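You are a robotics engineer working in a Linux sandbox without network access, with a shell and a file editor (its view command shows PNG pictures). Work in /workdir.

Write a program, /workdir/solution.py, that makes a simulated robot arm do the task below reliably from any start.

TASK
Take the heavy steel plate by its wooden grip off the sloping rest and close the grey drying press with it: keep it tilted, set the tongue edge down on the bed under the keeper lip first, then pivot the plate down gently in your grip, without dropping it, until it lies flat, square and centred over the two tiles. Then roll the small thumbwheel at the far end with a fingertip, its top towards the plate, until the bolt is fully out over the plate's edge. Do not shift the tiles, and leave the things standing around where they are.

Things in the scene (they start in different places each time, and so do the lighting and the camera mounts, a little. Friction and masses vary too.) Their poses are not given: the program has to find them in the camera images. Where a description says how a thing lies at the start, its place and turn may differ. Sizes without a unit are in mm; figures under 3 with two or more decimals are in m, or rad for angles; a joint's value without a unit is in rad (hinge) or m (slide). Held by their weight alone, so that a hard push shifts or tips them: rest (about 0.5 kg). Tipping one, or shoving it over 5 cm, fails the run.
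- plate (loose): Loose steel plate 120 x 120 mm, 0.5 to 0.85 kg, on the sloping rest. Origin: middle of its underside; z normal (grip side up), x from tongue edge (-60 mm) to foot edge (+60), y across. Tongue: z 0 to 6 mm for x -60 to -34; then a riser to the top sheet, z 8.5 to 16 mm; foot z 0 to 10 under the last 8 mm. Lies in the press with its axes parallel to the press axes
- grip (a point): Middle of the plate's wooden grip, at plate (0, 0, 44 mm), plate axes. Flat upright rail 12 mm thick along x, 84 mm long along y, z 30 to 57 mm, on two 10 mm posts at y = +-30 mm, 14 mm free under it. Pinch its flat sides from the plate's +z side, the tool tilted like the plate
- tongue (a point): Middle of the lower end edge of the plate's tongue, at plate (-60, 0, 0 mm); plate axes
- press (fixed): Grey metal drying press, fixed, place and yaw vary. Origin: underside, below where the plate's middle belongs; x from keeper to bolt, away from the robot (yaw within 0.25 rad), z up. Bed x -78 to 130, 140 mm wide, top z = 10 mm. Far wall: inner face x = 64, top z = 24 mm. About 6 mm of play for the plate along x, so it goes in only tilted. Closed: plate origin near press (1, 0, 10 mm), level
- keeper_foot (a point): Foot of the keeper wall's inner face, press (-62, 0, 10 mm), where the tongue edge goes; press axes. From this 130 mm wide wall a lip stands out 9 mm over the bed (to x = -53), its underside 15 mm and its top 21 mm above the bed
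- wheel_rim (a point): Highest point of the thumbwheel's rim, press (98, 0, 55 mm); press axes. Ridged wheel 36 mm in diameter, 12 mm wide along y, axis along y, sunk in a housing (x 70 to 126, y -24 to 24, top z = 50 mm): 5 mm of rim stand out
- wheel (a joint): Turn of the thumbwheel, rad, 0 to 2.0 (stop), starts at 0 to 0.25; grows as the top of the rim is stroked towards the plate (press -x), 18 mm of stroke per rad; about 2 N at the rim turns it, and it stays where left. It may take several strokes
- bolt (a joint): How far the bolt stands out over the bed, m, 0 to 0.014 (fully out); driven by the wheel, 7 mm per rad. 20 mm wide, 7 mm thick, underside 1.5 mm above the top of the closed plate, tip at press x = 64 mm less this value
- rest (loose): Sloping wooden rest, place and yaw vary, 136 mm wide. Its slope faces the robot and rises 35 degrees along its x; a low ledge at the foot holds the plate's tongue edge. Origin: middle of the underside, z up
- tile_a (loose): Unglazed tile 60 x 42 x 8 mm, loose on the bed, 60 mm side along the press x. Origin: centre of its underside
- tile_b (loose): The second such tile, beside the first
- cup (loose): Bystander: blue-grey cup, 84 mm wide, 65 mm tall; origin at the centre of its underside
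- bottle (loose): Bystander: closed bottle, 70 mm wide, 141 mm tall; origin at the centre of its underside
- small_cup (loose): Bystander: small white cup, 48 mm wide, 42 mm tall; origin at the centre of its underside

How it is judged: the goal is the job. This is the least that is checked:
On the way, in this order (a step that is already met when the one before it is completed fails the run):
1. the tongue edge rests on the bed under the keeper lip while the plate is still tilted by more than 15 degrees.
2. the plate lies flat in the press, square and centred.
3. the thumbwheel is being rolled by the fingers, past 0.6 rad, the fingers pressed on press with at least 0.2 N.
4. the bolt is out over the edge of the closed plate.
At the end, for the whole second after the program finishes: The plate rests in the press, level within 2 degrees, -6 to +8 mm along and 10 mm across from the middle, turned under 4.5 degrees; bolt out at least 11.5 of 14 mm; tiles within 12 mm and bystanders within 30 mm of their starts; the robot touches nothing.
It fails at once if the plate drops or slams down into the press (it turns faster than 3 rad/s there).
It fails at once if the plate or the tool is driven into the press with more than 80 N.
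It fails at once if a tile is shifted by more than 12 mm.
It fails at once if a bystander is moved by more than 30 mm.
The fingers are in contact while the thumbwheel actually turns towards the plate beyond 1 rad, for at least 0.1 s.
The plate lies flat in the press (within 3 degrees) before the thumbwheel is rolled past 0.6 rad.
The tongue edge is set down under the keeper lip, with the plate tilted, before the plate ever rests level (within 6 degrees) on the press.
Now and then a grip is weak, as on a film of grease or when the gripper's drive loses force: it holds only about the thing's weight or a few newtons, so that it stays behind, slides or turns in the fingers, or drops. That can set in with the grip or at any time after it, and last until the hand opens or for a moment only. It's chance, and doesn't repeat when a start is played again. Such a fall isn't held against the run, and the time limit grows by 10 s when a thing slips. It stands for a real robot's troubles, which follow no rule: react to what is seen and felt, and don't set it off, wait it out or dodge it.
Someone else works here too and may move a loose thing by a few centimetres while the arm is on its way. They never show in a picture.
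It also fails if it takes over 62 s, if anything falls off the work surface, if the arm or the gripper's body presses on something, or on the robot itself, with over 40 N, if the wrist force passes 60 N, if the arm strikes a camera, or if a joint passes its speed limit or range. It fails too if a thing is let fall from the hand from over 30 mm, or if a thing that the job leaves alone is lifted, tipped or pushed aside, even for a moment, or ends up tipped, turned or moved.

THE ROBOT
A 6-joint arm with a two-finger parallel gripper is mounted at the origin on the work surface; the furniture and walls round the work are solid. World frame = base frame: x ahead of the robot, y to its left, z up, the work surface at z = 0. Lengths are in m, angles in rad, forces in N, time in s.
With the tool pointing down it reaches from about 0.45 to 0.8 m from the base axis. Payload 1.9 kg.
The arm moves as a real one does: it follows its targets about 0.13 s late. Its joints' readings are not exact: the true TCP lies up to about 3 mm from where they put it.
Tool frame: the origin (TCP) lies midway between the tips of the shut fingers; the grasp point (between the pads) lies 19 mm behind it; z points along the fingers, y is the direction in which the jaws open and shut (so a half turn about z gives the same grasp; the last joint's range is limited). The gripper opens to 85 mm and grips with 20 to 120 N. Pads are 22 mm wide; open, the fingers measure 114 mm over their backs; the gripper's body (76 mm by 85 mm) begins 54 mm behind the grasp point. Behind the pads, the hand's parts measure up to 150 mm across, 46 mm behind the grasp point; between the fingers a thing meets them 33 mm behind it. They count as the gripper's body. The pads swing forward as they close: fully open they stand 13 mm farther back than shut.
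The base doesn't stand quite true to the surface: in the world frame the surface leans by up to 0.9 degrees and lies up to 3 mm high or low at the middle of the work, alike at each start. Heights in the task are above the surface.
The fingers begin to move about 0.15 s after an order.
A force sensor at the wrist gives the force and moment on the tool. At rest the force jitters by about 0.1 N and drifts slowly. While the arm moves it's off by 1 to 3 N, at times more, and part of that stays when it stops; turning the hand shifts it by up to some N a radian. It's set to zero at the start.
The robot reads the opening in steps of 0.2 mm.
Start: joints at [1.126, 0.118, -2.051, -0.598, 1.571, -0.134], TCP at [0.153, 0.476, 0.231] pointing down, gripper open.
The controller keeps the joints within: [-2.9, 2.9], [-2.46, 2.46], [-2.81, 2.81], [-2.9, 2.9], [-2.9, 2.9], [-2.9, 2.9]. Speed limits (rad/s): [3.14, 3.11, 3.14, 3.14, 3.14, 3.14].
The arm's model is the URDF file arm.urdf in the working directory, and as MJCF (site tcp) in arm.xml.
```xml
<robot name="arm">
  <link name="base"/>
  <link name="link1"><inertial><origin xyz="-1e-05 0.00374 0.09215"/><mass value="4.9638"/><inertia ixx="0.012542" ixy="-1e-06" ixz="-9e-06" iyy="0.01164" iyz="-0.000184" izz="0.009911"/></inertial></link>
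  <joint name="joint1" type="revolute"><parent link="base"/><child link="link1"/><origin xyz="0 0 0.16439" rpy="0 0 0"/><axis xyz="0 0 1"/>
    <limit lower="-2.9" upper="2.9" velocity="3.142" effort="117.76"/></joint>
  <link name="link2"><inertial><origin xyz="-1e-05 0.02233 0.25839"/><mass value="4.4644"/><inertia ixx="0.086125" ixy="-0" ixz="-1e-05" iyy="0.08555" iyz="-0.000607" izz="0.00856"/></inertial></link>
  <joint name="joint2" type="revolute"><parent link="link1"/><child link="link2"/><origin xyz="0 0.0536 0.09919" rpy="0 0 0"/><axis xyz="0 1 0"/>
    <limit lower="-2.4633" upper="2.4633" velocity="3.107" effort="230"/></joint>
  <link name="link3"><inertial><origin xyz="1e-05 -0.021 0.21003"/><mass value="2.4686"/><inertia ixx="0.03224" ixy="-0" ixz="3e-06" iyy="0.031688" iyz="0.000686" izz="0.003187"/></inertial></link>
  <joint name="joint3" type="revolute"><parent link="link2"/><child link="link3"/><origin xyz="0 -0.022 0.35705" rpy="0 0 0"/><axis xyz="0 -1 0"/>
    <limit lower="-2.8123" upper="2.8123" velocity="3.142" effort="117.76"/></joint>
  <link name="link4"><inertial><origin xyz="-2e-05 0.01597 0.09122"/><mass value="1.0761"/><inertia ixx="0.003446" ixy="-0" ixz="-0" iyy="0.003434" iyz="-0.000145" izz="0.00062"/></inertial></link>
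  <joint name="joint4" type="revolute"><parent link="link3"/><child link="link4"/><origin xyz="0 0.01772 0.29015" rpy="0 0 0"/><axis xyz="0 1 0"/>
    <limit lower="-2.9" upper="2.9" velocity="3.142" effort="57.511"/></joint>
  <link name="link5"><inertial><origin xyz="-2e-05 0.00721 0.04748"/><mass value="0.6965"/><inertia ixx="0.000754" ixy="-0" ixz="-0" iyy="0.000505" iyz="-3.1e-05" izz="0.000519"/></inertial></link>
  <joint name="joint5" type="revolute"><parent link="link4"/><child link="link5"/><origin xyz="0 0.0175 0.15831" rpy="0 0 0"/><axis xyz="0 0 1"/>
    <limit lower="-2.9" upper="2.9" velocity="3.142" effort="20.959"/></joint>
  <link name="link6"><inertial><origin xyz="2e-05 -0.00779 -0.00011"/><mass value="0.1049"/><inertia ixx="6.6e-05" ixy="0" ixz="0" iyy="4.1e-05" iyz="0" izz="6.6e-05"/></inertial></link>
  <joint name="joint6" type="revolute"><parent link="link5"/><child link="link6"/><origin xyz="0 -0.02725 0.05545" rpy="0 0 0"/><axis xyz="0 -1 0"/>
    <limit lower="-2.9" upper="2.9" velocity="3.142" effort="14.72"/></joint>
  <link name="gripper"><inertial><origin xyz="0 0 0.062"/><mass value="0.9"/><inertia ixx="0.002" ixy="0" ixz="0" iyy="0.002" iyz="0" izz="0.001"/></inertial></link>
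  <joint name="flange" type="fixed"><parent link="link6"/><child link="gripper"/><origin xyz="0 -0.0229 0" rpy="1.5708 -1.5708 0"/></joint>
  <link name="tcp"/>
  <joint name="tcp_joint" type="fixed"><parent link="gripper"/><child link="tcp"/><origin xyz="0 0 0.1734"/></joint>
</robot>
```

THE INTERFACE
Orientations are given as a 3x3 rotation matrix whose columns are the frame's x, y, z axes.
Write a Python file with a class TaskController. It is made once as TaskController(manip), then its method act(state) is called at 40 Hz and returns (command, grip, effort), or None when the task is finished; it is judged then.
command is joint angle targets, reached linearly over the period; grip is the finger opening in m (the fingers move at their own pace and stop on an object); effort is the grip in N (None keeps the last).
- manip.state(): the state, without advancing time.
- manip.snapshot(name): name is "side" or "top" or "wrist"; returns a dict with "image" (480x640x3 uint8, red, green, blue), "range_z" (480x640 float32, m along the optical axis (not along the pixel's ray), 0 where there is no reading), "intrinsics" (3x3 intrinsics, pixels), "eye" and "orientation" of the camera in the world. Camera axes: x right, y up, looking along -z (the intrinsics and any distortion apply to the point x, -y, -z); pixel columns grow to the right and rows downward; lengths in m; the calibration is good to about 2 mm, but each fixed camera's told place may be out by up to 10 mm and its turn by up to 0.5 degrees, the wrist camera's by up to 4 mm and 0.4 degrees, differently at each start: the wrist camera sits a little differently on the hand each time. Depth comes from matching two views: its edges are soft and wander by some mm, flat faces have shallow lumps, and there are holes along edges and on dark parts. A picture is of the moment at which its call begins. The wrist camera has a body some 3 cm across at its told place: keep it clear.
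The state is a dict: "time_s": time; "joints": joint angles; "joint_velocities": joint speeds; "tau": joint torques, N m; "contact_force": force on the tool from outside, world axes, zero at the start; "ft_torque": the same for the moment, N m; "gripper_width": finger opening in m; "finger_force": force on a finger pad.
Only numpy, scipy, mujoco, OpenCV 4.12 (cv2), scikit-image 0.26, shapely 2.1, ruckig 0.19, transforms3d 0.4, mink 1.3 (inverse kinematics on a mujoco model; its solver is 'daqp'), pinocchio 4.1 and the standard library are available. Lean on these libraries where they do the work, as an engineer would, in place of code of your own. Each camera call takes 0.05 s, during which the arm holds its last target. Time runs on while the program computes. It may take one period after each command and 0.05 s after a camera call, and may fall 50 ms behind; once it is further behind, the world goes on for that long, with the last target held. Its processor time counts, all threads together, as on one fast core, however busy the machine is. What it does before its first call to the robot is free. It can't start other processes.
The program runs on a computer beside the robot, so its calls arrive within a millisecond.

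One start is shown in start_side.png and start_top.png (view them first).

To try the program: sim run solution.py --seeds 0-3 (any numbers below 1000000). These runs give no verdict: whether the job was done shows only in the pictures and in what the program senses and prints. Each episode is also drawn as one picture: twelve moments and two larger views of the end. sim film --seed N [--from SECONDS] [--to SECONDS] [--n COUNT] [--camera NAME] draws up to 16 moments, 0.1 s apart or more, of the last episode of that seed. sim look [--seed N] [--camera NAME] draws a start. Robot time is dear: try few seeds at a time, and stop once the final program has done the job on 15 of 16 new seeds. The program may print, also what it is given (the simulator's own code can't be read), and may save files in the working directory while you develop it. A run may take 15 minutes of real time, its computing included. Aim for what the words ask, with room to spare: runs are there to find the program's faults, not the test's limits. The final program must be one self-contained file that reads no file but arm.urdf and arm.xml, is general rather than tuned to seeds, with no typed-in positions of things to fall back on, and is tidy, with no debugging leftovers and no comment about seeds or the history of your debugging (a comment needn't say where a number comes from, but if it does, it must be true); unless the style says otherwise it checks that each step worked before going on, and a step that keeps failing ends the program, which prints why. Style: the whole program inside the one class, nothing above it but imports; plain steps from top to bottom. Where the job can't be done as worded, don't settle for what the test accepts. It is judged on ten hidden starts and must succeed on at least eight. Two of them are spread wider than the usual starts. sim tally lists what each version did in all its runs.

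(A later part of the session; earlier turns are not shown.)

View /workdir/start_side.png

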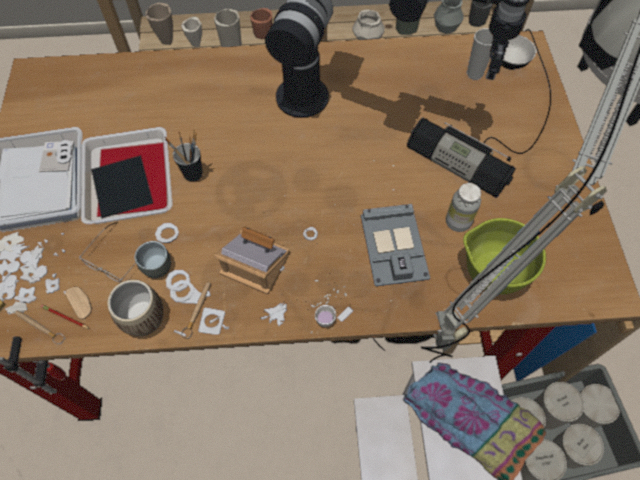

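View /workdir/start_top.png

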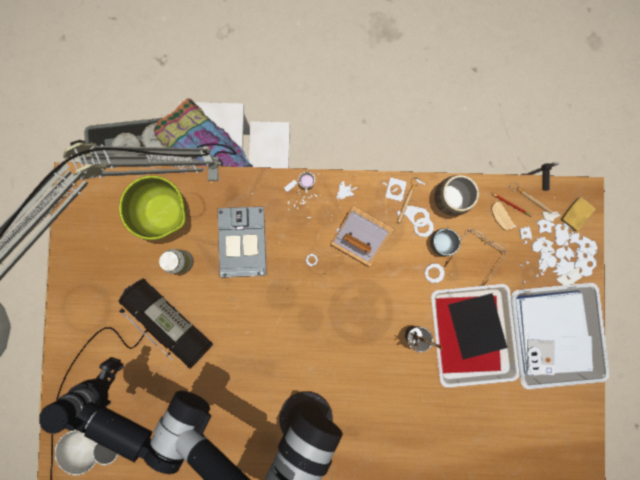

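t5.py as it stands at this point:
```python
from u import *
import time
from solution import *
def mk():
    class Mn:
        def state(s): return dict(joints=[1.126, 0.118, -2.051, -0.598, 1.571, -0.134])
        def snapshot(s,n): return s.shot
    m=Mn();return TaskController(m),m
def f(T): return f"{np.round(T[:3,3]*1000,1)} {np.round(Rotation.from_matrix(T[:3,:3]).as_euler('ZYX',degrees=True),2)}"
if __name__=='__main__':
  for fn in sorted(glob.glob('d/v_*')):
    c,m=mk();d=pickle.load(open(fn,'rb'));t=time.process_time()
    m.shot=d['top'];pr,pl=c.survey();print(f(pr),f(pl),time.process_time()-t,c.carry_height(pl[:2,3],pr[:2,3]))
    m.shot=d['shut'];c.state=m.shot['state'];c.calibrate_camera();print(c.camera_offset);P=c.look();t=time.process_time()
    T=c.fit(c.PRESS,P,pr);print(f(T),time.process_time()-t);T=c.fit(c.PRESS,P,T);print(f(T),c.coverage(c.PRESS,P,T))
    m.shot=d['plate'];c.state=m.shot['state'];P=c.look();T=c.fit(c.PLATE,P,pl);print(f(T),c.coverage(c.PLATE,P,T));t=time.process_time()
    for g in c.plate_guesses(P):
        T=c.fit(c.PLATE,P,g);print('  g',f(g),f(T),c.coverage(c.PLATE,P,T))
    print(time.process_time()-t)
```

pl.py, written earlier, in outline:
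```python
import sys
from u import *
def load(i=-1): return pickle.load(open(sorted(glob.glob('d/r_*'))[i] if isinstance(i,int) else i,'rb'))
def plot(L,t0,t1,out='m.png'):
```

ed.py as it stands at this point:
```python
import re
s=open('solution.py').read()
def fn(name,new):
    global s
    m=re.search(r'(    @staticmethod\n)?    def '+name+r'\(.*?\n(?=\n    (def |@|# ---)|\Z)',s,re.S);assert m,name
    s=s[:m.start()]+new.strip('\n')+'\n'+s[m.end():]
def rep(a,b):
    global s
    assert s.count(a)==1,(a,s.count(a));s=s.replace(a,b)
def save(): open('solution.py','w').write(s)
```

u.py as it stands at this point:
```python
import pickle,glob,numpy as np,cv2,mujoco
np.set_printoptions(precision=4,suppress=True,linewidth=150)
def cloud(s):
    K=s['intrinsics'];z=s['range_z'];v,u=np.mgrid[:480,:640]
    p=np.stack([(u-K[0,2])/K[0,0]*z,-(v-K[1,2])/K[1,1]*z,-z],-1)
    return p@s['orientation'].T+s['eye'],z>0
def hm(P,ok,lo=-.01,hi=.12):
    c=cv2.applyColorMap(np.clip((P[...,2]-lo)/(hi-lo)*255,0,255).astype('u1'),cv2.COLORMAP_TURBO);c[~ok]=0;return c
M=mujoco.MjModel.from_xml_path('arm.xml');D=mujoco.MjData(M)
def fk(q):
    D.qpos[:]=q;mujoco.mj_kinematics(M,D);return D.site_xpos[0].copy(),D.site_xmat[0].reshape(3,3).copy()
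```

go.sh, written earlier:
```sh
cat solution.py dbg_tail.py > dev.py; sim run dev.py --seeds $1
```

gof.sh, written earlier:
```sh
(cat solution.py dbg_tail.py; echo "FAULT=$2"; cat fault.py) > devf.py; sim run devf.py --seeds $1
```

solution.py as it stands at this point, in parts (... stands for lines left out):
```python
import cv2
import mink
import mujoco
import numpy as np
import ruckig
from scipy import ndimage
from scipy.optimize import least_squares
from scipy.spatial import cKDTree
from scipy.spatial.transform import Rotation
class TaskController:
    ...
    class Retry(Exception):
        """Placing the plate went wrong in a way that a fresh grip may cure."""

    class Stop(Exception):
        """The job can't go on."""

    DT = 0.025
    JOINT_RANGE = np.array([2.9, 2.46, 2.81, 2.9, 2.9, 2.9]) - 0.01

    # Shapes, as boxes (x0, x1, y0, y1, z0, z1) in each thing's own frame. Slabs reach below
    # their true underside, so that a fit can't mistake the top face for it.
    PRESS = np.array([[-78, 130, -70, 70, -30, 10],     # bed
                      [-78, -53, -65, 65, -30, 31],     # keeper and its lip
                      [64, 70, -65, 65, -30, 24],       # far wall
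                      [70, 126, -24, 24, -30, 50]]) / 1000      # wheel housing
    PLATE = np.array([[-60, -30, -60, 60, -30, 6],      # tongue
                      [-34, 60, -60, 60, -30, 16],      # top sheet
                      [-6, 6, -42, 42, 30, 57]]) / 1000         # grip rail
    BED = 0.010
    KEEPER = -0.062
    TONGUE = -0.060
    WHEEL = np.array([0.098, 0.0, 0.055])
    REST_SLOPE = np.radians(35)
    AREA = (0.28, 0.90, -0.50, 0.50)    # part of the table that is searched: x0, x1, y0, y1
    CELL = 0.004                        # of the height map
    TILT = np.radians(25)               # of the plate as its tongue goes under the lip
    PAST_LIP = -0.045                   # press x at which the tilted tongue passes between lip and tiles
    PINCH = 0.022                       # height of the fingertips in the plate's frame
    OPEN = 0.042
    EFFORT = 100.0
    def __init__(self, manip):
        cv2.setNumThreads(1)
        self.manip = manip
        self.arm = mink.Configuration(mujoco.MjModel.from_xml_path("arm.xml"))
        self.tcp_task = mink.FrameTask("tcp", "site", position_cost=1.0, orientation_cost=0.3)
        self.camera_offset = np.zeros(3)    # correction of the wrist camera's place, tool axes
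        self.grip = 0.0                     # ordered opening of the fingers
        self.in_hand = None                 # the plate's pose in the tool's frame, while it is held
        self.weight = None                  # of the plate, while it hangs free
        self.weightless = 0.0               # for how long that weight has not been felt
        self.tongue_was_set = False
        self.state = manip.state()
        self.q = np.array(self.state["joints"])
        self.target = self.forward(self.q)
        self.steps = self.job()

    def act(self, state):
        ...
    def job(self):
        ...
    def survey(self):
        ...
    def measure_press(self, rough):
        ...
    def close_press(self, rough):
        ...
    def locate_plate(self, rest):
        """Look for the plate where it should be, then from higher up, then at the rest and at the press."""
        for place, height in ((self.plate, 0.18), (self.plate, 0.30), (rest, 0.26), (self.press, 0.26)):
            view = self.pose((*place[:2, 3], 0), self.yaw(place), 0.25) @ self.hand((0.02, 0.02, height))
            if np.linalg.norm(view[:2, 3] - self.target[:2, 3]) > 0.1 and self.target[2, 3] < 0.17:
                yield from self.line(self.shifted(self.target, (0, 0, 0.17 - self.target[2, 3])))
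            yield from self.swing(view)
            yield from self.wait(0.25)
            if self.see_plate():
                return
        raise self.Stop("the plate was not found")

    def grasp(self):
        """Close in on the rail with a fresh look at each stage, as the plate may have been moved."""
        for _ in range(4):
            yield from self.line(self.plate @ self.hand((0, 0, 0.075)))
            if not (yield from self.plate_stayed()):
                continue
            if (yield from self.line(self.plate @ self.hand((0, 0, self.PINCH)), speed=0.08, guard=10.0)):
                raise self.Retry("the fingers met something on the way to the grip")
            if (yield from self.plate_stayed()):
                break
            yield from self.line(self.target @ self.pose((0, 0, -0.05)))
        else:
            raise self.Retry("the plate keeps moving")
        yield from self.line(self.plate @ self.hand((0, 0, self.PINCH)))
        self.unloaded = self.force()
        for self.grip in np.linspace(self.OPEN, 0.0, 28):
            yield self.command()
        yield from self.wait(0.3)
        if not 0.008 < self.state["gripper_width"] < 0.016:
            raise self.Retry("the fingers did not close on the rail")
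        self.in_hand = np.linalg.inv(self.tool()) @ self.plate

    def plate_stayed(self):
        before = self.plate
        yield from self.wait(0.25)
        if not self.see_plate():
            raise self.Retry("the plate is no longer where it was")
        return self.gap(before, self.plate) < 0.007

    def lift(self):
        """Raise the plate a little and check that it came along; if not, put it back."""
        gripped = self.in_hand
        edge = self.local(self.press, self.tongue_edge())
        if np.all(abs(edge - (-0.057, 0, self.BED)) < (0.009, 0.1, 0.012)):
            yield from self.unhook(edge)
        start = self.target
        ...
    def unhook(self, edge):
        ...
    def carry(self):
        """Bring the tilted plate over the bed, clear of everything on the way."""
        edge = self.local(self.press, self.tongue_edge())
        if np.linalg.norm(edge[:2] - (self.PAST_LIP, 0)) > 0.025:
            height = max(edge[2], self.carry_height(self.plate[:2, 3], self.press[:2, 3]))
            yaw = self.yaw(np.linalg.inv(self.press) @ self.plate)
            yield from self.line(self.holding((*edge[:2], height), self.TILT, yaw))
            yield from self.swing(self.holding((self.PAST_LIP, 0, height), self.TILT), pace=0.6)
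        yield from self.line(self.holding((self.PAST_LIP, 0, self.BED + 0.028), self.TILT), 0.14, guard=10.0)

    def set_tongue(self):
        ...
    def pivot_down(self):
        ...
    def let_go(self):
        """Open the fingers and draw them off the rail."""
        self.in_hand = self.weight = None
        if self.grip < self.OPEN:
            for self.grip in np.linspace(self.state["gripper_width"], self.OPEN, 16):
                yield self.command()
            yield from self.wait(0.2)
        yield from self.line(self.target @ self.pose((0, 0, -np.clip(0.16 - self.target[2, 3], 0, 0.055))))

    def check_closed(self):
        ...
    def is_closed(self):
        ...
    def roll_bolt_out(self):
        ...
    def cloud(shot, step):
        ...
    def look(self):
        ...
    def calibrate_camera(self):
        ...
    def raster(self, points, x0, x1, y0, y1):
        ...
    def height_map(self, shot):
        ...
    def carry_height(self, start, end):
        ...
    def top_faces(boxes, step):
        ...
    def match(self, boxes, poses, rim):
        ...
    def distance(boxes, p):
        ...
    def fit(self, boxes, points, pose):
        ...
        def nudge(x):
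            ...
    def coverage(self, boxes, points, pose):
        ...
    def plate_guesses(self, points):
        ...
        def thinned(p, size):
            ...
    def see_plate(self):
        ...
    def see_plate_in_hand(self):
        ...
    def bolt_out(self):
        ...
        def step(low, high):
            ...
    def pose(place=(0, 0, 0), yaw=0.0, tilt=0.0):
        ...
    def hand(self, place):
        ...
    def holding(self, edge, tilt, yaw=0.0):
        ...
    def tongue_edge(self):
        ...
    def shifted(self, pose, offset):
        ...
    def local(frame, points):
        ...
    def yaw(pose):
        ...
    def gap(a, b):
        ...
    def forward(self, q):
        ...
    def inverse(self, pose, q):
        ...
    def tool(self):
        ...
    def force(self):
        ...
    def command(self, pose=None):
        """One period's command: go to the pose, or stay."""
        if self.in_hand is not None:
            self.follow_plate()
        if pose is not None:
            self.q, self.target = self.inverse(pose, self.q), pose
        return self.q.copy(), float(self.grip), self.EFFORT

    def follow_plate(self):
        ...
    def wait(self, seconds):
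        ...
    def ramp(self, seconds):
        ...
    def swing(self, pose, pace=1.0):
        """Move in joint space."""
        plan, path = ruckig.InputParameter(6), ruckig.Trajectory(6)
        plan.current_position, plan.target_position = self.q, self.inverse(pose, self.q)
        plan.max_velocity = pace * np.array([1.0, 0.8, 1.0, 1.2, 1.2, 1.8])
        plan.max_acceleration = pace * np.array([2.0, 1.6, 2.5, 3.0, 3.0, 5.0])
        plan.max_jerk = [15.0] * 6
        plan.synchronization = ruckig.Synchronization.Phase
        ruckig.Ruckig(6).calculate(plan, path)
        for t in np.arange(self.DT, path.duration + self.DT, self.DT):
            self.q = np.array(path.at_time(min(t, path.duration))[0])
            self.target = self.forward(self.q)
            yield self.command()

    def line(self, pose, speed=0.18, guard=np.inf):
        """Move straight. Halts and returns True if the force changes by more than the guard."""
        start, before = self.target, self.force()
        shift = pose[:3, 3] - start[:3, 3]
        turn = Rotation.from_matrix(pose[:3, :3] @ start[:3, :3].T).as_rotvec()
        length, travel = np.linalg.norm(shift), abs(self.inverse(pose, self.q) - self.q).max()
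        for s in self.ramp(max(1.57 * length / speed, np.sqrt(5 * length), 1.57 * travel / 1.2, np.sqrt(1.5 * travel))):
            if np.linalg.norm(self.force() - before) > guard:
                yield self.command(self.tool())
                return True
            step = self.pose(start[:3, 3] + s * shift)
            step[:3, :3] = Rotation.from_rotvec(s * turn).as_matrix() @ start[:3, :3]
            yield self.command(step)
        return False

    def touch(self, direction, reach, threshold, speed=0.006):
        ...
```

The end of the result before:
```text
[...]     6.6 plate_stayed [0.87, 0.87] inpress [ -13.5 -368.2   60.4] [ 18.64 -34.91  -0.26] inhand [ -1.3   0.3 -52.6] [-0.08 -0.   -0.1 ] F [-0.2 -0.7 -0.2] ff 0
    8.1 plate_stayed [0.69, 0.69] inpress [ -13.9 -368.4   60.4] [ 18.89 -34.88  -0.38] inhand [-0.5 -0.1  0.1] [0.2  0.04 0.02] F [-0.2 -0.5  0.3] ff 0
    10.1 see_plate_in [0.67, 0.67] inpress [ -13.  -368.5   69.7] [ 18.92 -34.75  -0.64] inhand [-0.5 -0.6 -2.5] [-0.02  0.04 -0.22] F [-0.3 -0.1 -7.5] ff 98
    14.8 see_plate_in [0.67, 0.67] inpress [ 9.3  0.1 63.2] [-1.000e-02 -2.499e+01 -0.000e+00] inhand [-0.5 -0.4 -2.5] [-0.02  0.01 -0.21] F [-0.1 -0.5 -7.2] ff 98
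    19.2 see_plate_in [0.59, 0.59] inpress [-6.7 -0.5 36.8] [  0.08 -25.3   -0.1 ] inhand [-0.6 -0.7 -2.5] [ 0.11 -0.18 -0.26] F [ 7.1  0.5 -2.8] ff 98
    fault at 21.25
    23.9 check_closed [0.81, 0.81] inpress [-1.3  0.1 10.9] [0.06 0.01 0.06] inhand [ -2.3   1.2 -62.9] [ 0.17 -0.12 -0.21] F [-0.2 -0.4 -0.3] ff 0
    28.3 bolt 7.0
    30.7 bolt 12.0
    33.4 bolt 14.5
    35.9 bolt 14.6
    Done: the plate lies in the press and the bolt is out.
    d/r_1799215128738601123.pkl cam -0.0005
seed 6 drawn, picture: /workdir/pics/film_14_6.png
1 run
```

```bash
cd /workdir; cat > t8.py <<'E'
from t5 import *
c,m=mk();c.JOINT_RANGE=np.ones(6)*9
c.arm.model.jnt_limited[:]=0
q0=np.array([0,.7,-2.3,-1.9,1.57,1.57])
for R in(.43,.45,.47,.49,.51):
  for yaw in(-.3,0,.3):
    P=c.pose((R,0,.059),yaw,c.REST_SLOPE);o=[]
    for h in(.075,.05,.022):
        o.append(c.inverse(P@c.hand((0,0,h)),q0)[2:4].round(2))
    e=(P@c.pose((-.06,0,0)))[:3,3]
    o.append(c.inverse(c.pose((*e[:2],.12),yaw,c.TILT)@c.pose((.06,0,0))@c.hand((0,0,.022)),q0)[2:4].round(2))
    for z in(.12,.01):o.append(c.inverse(c.pose((R,0,0),yaw)@c.pose((-.06,0,z),0,c.TILT)@c.pose((.06,0,0))@c.hand((0,0,.022)),q0)[2:4].round(2))
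    print(R,yaw,*o)
from pl import load
L=load(-2);print(f(L['shots'][-1]['plate']),f(L['press']))
E
python t8.py 2>&1 | grep -v -i warn
```

```text
0.43 -0.3 [-2.84 -3.36] [-2.75 -3.25] [-2.66 -3.15] [-2.77 -2.2 ] [-2.81 -2.26] [-2.7  -2.85]
0.43 0 [-2.88 -3.52] [-2.78 -3.35] [-2.68 -3.22] [-2.79 -2.23] [-2.83 -2.3 ] [-2.71 -2.9 ]
0.43 0.3 [-2.94 -3.41] [-2.83 -3.24] [-2.73 -3.12] [-2.78 -2.07] [-2.82 -2.11] [-2.74 -2.8 ]
0.45 -0.3 [-2.78 -3.15] [-2.7  -3.08] [-2.61 -3.01] [-2.7  -2.11] [-2.73 -2.15] [-2.64 -2.7 ]
0.45 0 [-2.82 -3.28] [-2.73 -3.17] [-2.63 -3.07] [-2.72 -2.13] [-2.76 -2.18] [-2.66 -2.75]
0.45 0.3 [-2.86 -3.12] [-2.77 -3.04] [-2.67 -2.96] [-2.71 -1.99] [-2.74 -2.03] [-2.67 -2.65]
0.47 -0.3 [-2.72 -2.97] [-2.64 -2.93] [-2.55 -2.88] [-2.63 -2.03] [-2.66 -2.07] [-2.58 -2.58]
0.47 0 [-2.76 -3.08] [-2.67 -3.01] [-2.58 -2.94] [-2.64 -2.05] [-2.68 -2.09] [-2.6  -2.62]
0.47 0.3 [-2.79 -2.91] [-2.7  -2.87] [-2.61 -2.83] [-2.64 -1.93] [-2.67 -1.96] [-2.61 -2.52]
0.49 -0.3 [-2.66 -2.83] [-2.59 -2.8 ] [-2.5  -2.76] [-2.56 -1.96] [-2.59 -1.99] [-2.52 -2.46]
0.49 0 [-2.69 -2.91] [-2.61 -2.87] [-2.52 -2.82] [-2.57 -1.98] [-2.61 -2.02] [-2.53 -2.5 ]
0.49 0.3 [-2.72 -2.75] [-2.64 -2.73] [-2.55 -2.71] [-2.57 -1.87] [-2.6 -1.9] [-2.54 -2.41]
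0.51 -0.3 [-2.6 -2.7] [-2.53 -2.68] [-2.44 -2.66] [-2.49 -1.89] [-2.52 -1.93] [-2.45 -2.36]
0.51 0 [-2.63 -2.77] [-2.55 -2.74] [-2.46 -2.71] [-2.5  -1.92] [-2.54 -1.95] [-2.47 -2.4 ]
0.51 0.3 [-2.65 -2.62] [-2.57 -2.62] [-2.49 -2.6 ] [-2.5  -1.82] [-2.53 -1.84] [-2.48 -2.31]
[476. -92.  65.] [-17.19 -35.    -0.  ] [432.6 236.8  -2.4] [-6.26  0.55 -0.02]
```

```bash
cd /workdir; cat > e3.py <<'E'
from ed import *
fn('inverse','''
    def inverse(self, pose, margin):
        """Joint angles for a tool pose, at least the margin inside their ranges; None if there are none."""
        self.arm.update(self.q)
        self.tcp_task.set_target(mink.SE3.from_matrix(pose))
        for _ in range(25):
            if np.linalg.norm(self.tcp_task.compute_error(self.arm)) < 1e-5:
                return self.arm.q if np.all(abs(self.arm.q) < self.JOINT_RANGE - margin) else None
            step = mink.solve_ik(self.arm, [self.tcp_task], 1.0, "daqp", damping=1e-7)
            self.arm.integrate_inplace(step / max(1.0, abs(step).max() / 0.4), 1.0)
        return None

    def joints_for(self, pose):
        q = self.inverse(pose, 0.008)
        if q is None:
            raise self.Stop(f"the arm can't reach {np.round(pose[:3, 3], 3)}")
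        return q

    def within_reach(self, pose, back=0.0):
        """The pose, drawn back along the fingers. Near the base the arm can't tilt the tool
        far, so the tool is stood up about its grasp point by as little as is needed."""
        for ease in np.radians(np.arange(0, 25, 1.0)):
            turn = self.pose((0, 0, -0.02))
            turn[:3, :3] = Rotation.from_euler("x", -ease).as_matrix()
            eased = pose @ turn @ self.pose((0, 0, 0.02 - back))
            if self.inverse(eased, 0.03) is not None:
                return eased
        raise self.Stop(f"the arm can't reach {np.round(pose[:3, 3], 3)}")
''')
rep("2.9, 2.9, 2.9]) - 0.01","2.9, 2.9, 2.9])")
rep("self.q, self.target = self.inverse(pose, self.q), pose","self.q, self.target = self.joints_for(pose), pose")
rep("self.q, self.inverse(pose, self.q)","self.q, self.joints_for(pose)")
rep("abs(self.inverse(pose, self.q) - self.q)","abs(self.joints_for(pose) - self.q)")
rep("yield from self.swing(view)","yield from self.swing(self.within_reach(view))")
rep("float(self.grip), self.EFFORT","float(self.grip), self.effort")
rep("        self.in_hand = None     ","        self.effort = self.EFFORT\n        self.in_hand = None     ")
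fn('grasp','''
    def grasp(self):
        """Close in on the rail with a fresh look at each stage, as the plate may have been moved."""
        pinch = self.hand((0, 0, self.PINCH))
        for _ in range(4):
            yield from self.line(self.within_reach(self.plate @ pinch, self.STAND_OFF))
            if not (yield from self.plate_stayed()):
                continue
            if (yield from self.line(self.within_reach(self.plate @ pinch), 0.08, guard=10.0)):
                raise self.Retry("the fingers met something on the way to the grip")
            if (yield from self.plate_stayed()):
                break
            yield from self.line(self.within_reach(self.target, self.STAND_OFF))
        else:
            raise self.Retry("the plate keeps moving")
        yield from self.line(self.within_reach(self.plate @ pinch))
        self.unloaded = self.force()

        # A tool less tilted than the plate turns the plate as it grips: pinch softly and make room for that first.
        room = -0.06 * self.target[:3, 2] @ self.plate[:3, 0]
        self.effort = 25.0 if abs(room) > 0.0015 else self.EFFORT
        for self.grip in np.linspace(self.OPEN, 0.0, 28):
            yield self.command()
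        yield from self.wait(0.3)
        if not 0.008 < self.state["gripper_width"] < 0.018:
            raise self.Retry("the fingers did not close on the rail")
        self.in_hand = np.linalg.inv(self.tool()) @ self.plate
        if self.effort < self.EFFORT:
            yield from self.line(self.shifted(self.target, (0, 0, abs(room))))
            self.effort = self.EFFORT
''')
rep("    OPEN =","    STAND_OFF = 0.054                   # from the pinch back to where the fingertips clear the rail\n    OPEN =")
rep("self.line(self.target @ self.pose((0, 0, -np.clip(0.16 - self.target[2, 3], 0, 0.055))))","self.line(self.within_reach(self.target, self.STAND_OFF))")
rep("self.line(self.holding((*edge[:2], height), self.TILT, yaw))","self.line(self.within_reach(self.holding((*edge[:2], height), self.TILT, yaw)))")
rep("self.swing(self.holding((self.PAST_LIP, 0, height), self.TILT), pace","self.swing(self.within_reach(self.holding((self.PAST_LIP, 0, height), self.TILT)), pace")
save()
E
python e3.py; sh gof.sh 5 "('lift',0,1.0,.016)"; sh go.sh 126; sh go.sh 129
```

```text
seed 5: stopped at 6.16 s: the arm or the gripper's body pressed on something with over 40 N (6.16 s, 0.42 s of it while the program computed)
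  peaks (forces smoothed over 0.04 s; joint_speed as a share of its limit): {'wrist_N': 2.79, 'joint_speed': 0.57}
  printed:
    4.3 locate_plate [0.78, 0.78] inpress [  73.  -326.4   59. ] [ -6.27 -34.88  -0.18] inhand [  -9.1  -25.4 -103.1] [  4.49 -20.04   1.06] F [ 0.  -0.6 -0.1] ff 0
seed 5 drawn, picture: /workdir/pics/film_15_5.png
1 run
seed 126: stopped at 6.55 s: the arm or the gripper's body pressed on something with over 40 N (6.55 s, 0.48 s of it while the program computed)
  peaks (forces smoothed over 0.04 s; joint_speed as a share of its limit): {'wrist_N': 1.23, 'joint_speed': 0.4}
  printed:
    4.5 locate_plate [0.79, 0.79] inpress [ 87.9 335.7  60. ] [  2.09 -34.77  -0.13] inhand [-11.6 -17.8 -99.3] [  6.88 -19.92   1.77] F [-0.  -0.   0.3] ff 0
seed 126 drawn, picture: /workdir/pics/film_16_126.png
1 run
seed 129: ran (37.12 s, 1.02 s of it while the program computed)
  peaks (forces smoothed over 0.04 s; joint_speed as a share of its limit): {'wrist_N': 19.61, 'joint_speed': 0.57}
  printed:
    4.2 locate_plate [0.78, 0.78] inpress [-109.8 -415.4   60.6] [-15.32 -34.95  -0.2 ] inhand [  -7.   -21.4 -102.7] [ -3.49 -20.2   -0.93] F [ 0.1  0.6 -0.2] ff 0
    6.0 plate_stayed [0.87, 0.87] inpress [-109.8 -415.4   61.1] [-15.17 -35.01  -0.43] inhand [ -0.4  -0.3 -54.4] [ 0.01 -0.   -0.12] F [0.1 0.4 0.1] ff 0
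    7.5 plate_stayed [0.7, 0.7] inpress [-110.  -415.7   61. ] [-15.28 -34.96  -0.31] inhand [-0.5 -0.3 -0.5] [-0.12  0.12  0.08] F [ 0.1  0.3 -0.1] ff 0
    9.5 see_plate_in [0.65, 0.65] inpress [-110.1 -415.3   72.7] [-15.68 -34.88  -0.04] inhand [-0.4 -0.3  0. ] [-0.38  0.08 -0.02] F [ 0.2  0.5 -6.7] ff 98
    13.8 see_plate_in [0.65, 0.65] inpress [ 9.  -0.  63.1] [  0.22 -25.04  -0.12] inhand [-0.8 -0.3 -0. ] [-0.17  0.02 -0.04] F [-0.2  0.5 -6.8] ff 98
    18.0 see_plate_in [0.58, 0.58] inpress [-5.2 -0.1 35.9] [  0.24 -25.24  -0.16] inhand [-0.8 -0.3  0. ] [ 0.08 -0.09 -0.1 ] F [ 6.9  3.  -2.7] ff 98
    23.5 check_closed [0.83, 0.83] inpress [ 2.8 -2.2 10.2] [-0.1  -0.02 -0.04] inhand [  1.2  -1.  -51.4] [ 0.02 -0.18 -0.13] F [-0.1  0.8 -0.4] ff 0
    27.3 bolt 7.4
    29.8 bolt 12.0
    32.6 bolt 14.2
    35.0 bolt 14.2
    Done: the plate lies in the press and the bolt is out.
    d/r_1799215261657809835.pkl cam 0.0025
seed 129 drawn, picture: /workdir/pics/film_17_129.png
1 run
```

```bash
cd /workdir; sim film --seed 5 --from 5.5 --to 6.2 --n 4 --camera side; sim film --seed 126 --from 5.9 --to 6.6 --n 4 --camera top; cat arm.urdf | head -5
```

View /workdir/pics/film_16_126.png

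```text
picture: /workdir/pics/part_0_5.png
picture: /workdir/pics/part_1_126.png
<robot name="arm">
  <link name="base"/>
  <link name="link1"><inertial><origin xyz="-1e-05 0.00374 0.09215"/><mass value="4.9638"/><inertia ixx="0.012542" ixy="-1e-06" ixz="-9e-06" iyy="0.01164" iyz="-0.000184" izz="0.009911"/></inertial></link>
  <joint name="joint1" type="revolute"><parent link="base"/><child link="link1"/><origin xyz="0 0 0.16439" rpy="0 0 0"/><axis xyz="0 0 1"/>
    <limit lower="-2.9" upper="2.9" velocity="3.142" effort="117.76"/></joint>
```

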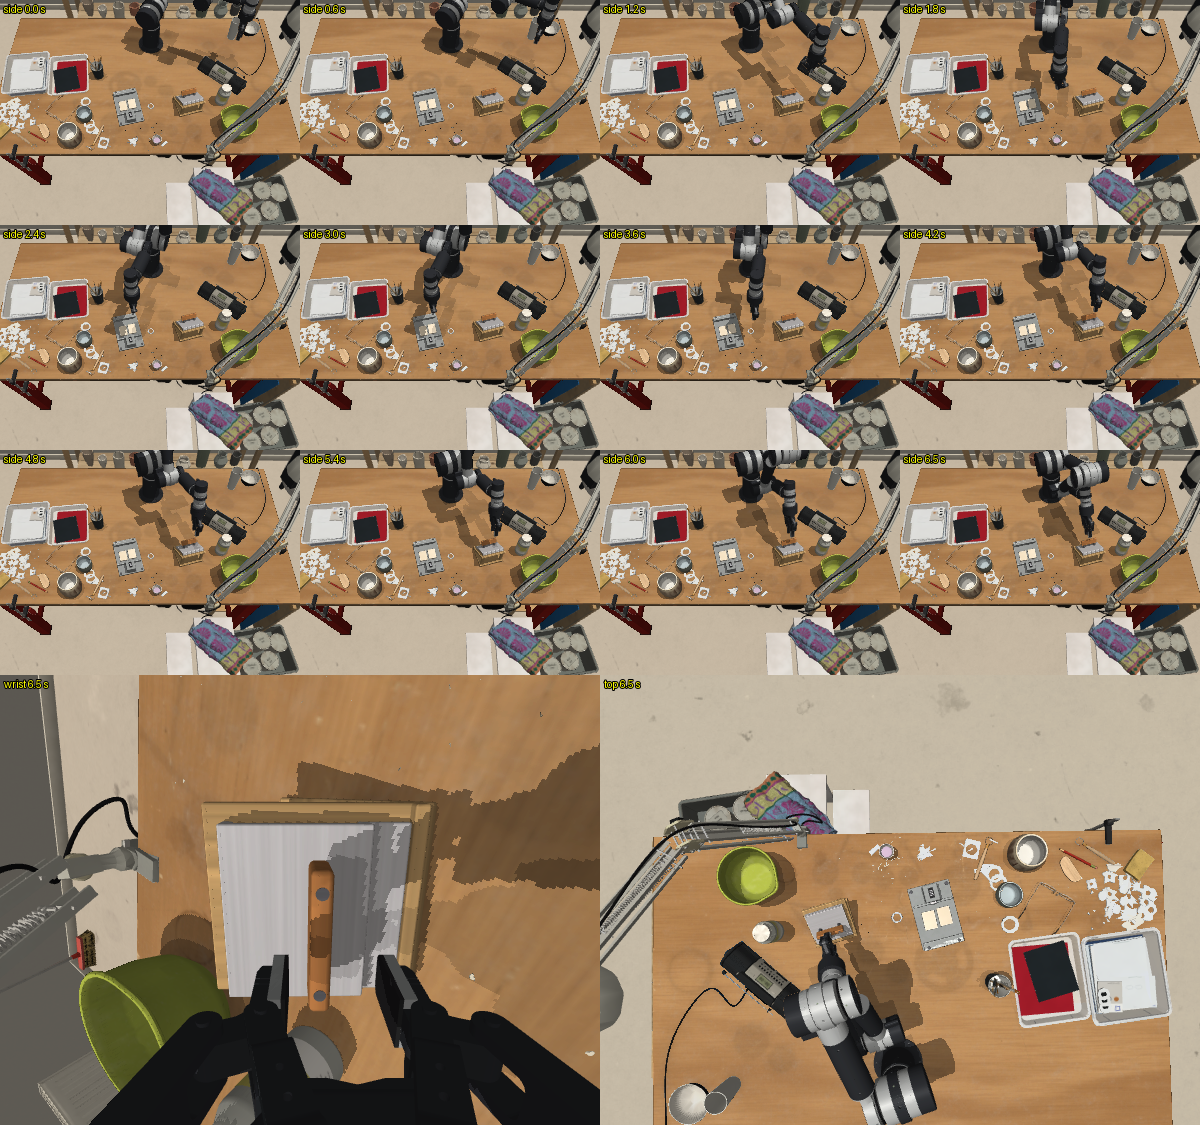

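View /workdir/pics/part_0_5.png

```bash
cd /workdir; cat > t9.py <<'E'
from t5 import *
from pl import load
def info(q):
    fk(q);p=D.body('link4').xpos;return np.round([q[1],q[2],q[3],q[4],np.hypot(*p[:2]),p[2]],3)
for fn in sorted(glob.glob('d/r_*')):
    L=load(fn);Q=np.array([r['joints'] for r in L['rows']]);I=np.array([info(q) for q in Q]);print('minq3',I[I[:,1].argmin()],'minq4',I[I[:,2].argmin()],'minr',I[I[:,4].argmin()], 'plate',L['shots'][4]['plate'][:2,3] if len(L['shots'])>4 else '')
print(info([-0.28872212,0.77838488,-2.76324709,-2.57030876,1.45037195,1.74481083]))
c,m=mk();c.q=np.array([0,.7,-2.3,-1.9,1.57,1.57])
pr=c.pose((.4326,.2368,-.0024),np.radians(-6.26));P=pr@c.pose((.073,-.3264,.059),np.radians(-6.27),.61);P[2,3]=.057;print(f(P))
print(info(c.joints_for(c.within_reach(P@c.hand((0,0,.022)),.054))),info(c.joints_for(c.within_reach(P@c.hand((0,0,.022)),.0))))
E
python t9.py
```

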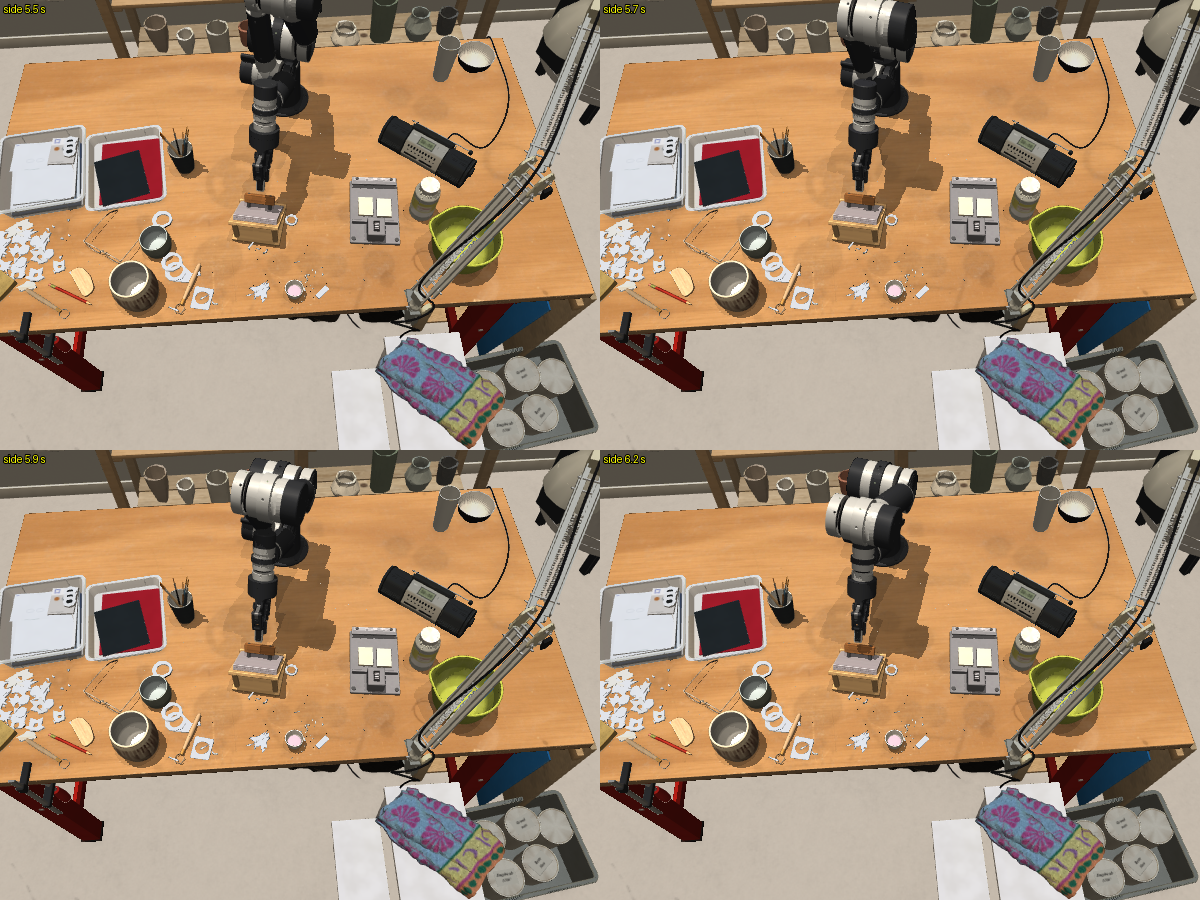

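```text
minq3 [ 0.924 -2.315 -2.26   1.546  0.262  0.19 ] minq4 [ 0.975 -2.302 -2.309  1.546  0.261  0.176] minr [ 0.95  -2.315 -2.296  1.55   0.259  0.183] plate [0.5828 0.1556]
minq3 [ 0.874 -2.567 -2.407  1.511  0.195  0.216] minq4 [ 1.037 -2.56  -2.627  1.508  0.187  0.185] minr [ 1.017 -2.567 -2.601  1.509  0.186  0.189] plate [ 0.508  -0.1395]
minq3 [ 0.985 -2.281 -2.109  1.689  0.266  0.173] minq4 [ 0.985 -2.281 -2.11   1.689  0.266  0.173] minr [ 0.985 -2.28  -2.108  1.689  0.266  0.173] plate [0.5777 0.2715]
minq3 [ 0.842 -2.394 -2.13   1.959  0.244  0.213] minq4 [ 1.026 -2.259 -2.203  1.945  0.269  0.161] minr [ 0.851 -2.394 -2.143  1.964  0.243  0.21 ] plate [ 0.5648 -0.1415]
minq3 [ 0.605 -2.568 -2.027  1.68   0.2    0.267] minq4 [ 1.052 -2.515 -2.521  1.939  0.197  0.176] minr [ 1.104 -2.542 -2.493  1.683  0.185  0.17 ] plate [0.5508 0.0922]
minq3 [ 0.238 -2.508 -1.424  1.568  0.202  0.343] minq4 [ 0.238 -2.508 -1.424  1.568  0.202  0.343] minr [ 0.238 -2.507 -1.423  1.568  0.202  0.343] plate 
minq3 [ 0.938 -2.795 -2.52   2.058  0.136  0.234] minq4 [ 1.147 -2.648 -2.625  2.038  0.157  0.18 ] minr [ 0.968 -2.795 -2.552  2.066  0.134  0.23 ] plate [ 0.4532 -0.1129]
minq3 [ 0.86  -2.446 -2.241  1.847  0.229  0.21 ] minq4 [ 1.029 -2.348 -2.346  1.852  0.243  0.166] minr [ 0.928 -2.446 -2.335  1.865  0.224  0.195] plate [ 0.5391 -0.1854]
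[ 0.778 -2.763 -2.57   1.45   0.146  0.251]
[469.6 -95.6  57. ] [-12.53 -34.95   0.  ]
[ 1.137 -2.739 -2.855  1.668  0.139  0.198] [ 1.282 -2.553 -2.85   1.666  0.164  0.142]
```

```bash
cd /workdir; cat > probe.py <<'E'
import numpy as np
class TaskController:
    def __init__(s,m):
        s.q=np.array(m.state()['joints']);s.g=s.job()
    def act(s,st):
        s.st=st;return next(s.g,None)
    def go(s,q,T,log=False):
        a=s.q.copy();n=int(T*40);t0=None
        for i in range(1,n+1):
            u=i/n if log else (1-np.cos(np.pi*i/n))/2
            s.q=a+u*(np.array(q)-a);yield s.q,.04,None
            if log:
                t=np.array(s.st['tau'])
                if i%8==0:print(np.round(s.st['joints'],3),t.round(1))
                if i>25 and abs(t-t0).max()>1.5:
                    print('contact',np.round(s.st['joints'],3),(t-t0).round(1));s.q=s.q-(np.array(q)-a)*12/n;yield s.q,.04,None;return
                t0=t if t0 is None or i<20 else .85*t0+.15*t
    def job(s):
        yield from s.go([0,.4,-2.0,-1.2,1.57,1.57],2)
        yield from s.go([0,1.2,-1.7,-2.6,1.57,1.57],3)
        yield from s.go([0,1.2,-1.7,-2.88,1.57,1.57],4,True)
        yield from s.go([0,1.2,-1.7,-2.6,1.57,1.57],1)
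E
python -c "
from u import *
for q in([0,.4,-2.0,-1.2,1.57,1.57],[0,1.2,-1.7,-2.6,1.57,1.57],[0,1.2,-1.7,-2.88,1.57,1.57]): print(fk(q)[0],D.body('link4').xpos,D.body('link6').xpos)"; sim run probe.py --seeds 129
```

```text
[0.6153 0.0666 0.2476] [0.335  0.0493 0.3785] [0.5441 0.0668 0.4305]
[0.6789 0.0666 0.2494] [0.4022 0.0493 0.1112] [0.4914 0.0668 0.3074]
[0.63   0.0666 0.3205] [0.4022 0.0493 0.1112] [0.4337 0.0668 0.3244]
seed 129: ran (9.75 s)
  peaks (forces smoothed over 0.04 s; joint_speed as a share of its limit): {'wrist_N': 0.78, 'joint_speed': 0.42}
  printed:
    [ 0.     1.2   -1.7   -2.606  1.57   1.57 ] [ -6.7 -23.8  10.   -4.8  -1.    0.8]
    [-0.    1.2  -1.7  -2.62  1.57  1.57] [ -5.6 -23.1  10.   -4.8  -1.    0.8]
    [-0.     1.2   -1.7   -2.634  1.57   1.57 ] [ -5.4 -22.1   9.9  -4.7  -1.    0.8]
    [-0.     1.2   -1.7   -2.648  1.57   1.57 ] [ -5.  -23.2   9.8  -4.6  -0.8   0.6]
    [-0.     1.2   -1.7   -2.662  1.57   1.57 ] [ -4.6 -23.3   9.7  -4.6  -0.7   0.5]
    [-0.     1.2   -1.7   -2.676  1.57   1.57 ] [ -4.2 -23.7   9.7  -4.5  -0.6   0.4]
    [-0.    1.2  -1.7  -2.69  1.57  1.57] [ -3.8 -24.2   9.6  -4.5  -0.5   0.3]
    [-0.     1.2   -1.7   -2.704  1.57   1.57 ] [ -3.4 -24.6   9.5  -4.4  -0.4   0.2]
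    [-0.     1.2   -1.7   -2.718  1.57   1.57 ] [ -3.  -25.    9.4  -4.3  -0.3   0.1]
    [-0.     1.2   -1.7   -2.732  1.57   1.57 ] [ -2.6 -25.4   9.3  -4.3  -0.2  -0. ]
    [-0.     1.2   -1.7   -2.746  1.57   1.57 ] [ -2.2 -25.8   9.2  -4.2  -0.1  -0.1]
    [-0.    1.2  -1.7  -2.76  1.57  1.57] [ -1.8 -26.2   9.1  -4.3   0.   -0.2]
    contact [-0.    1.2  -1.7  -2.76  1.57  1.57] [ 0.3 -0.3 -0.1 -2.8  0.1 -0.1]
seed 129 drawn, picture: /workdir/pics/film_18_129.png
1 run
```

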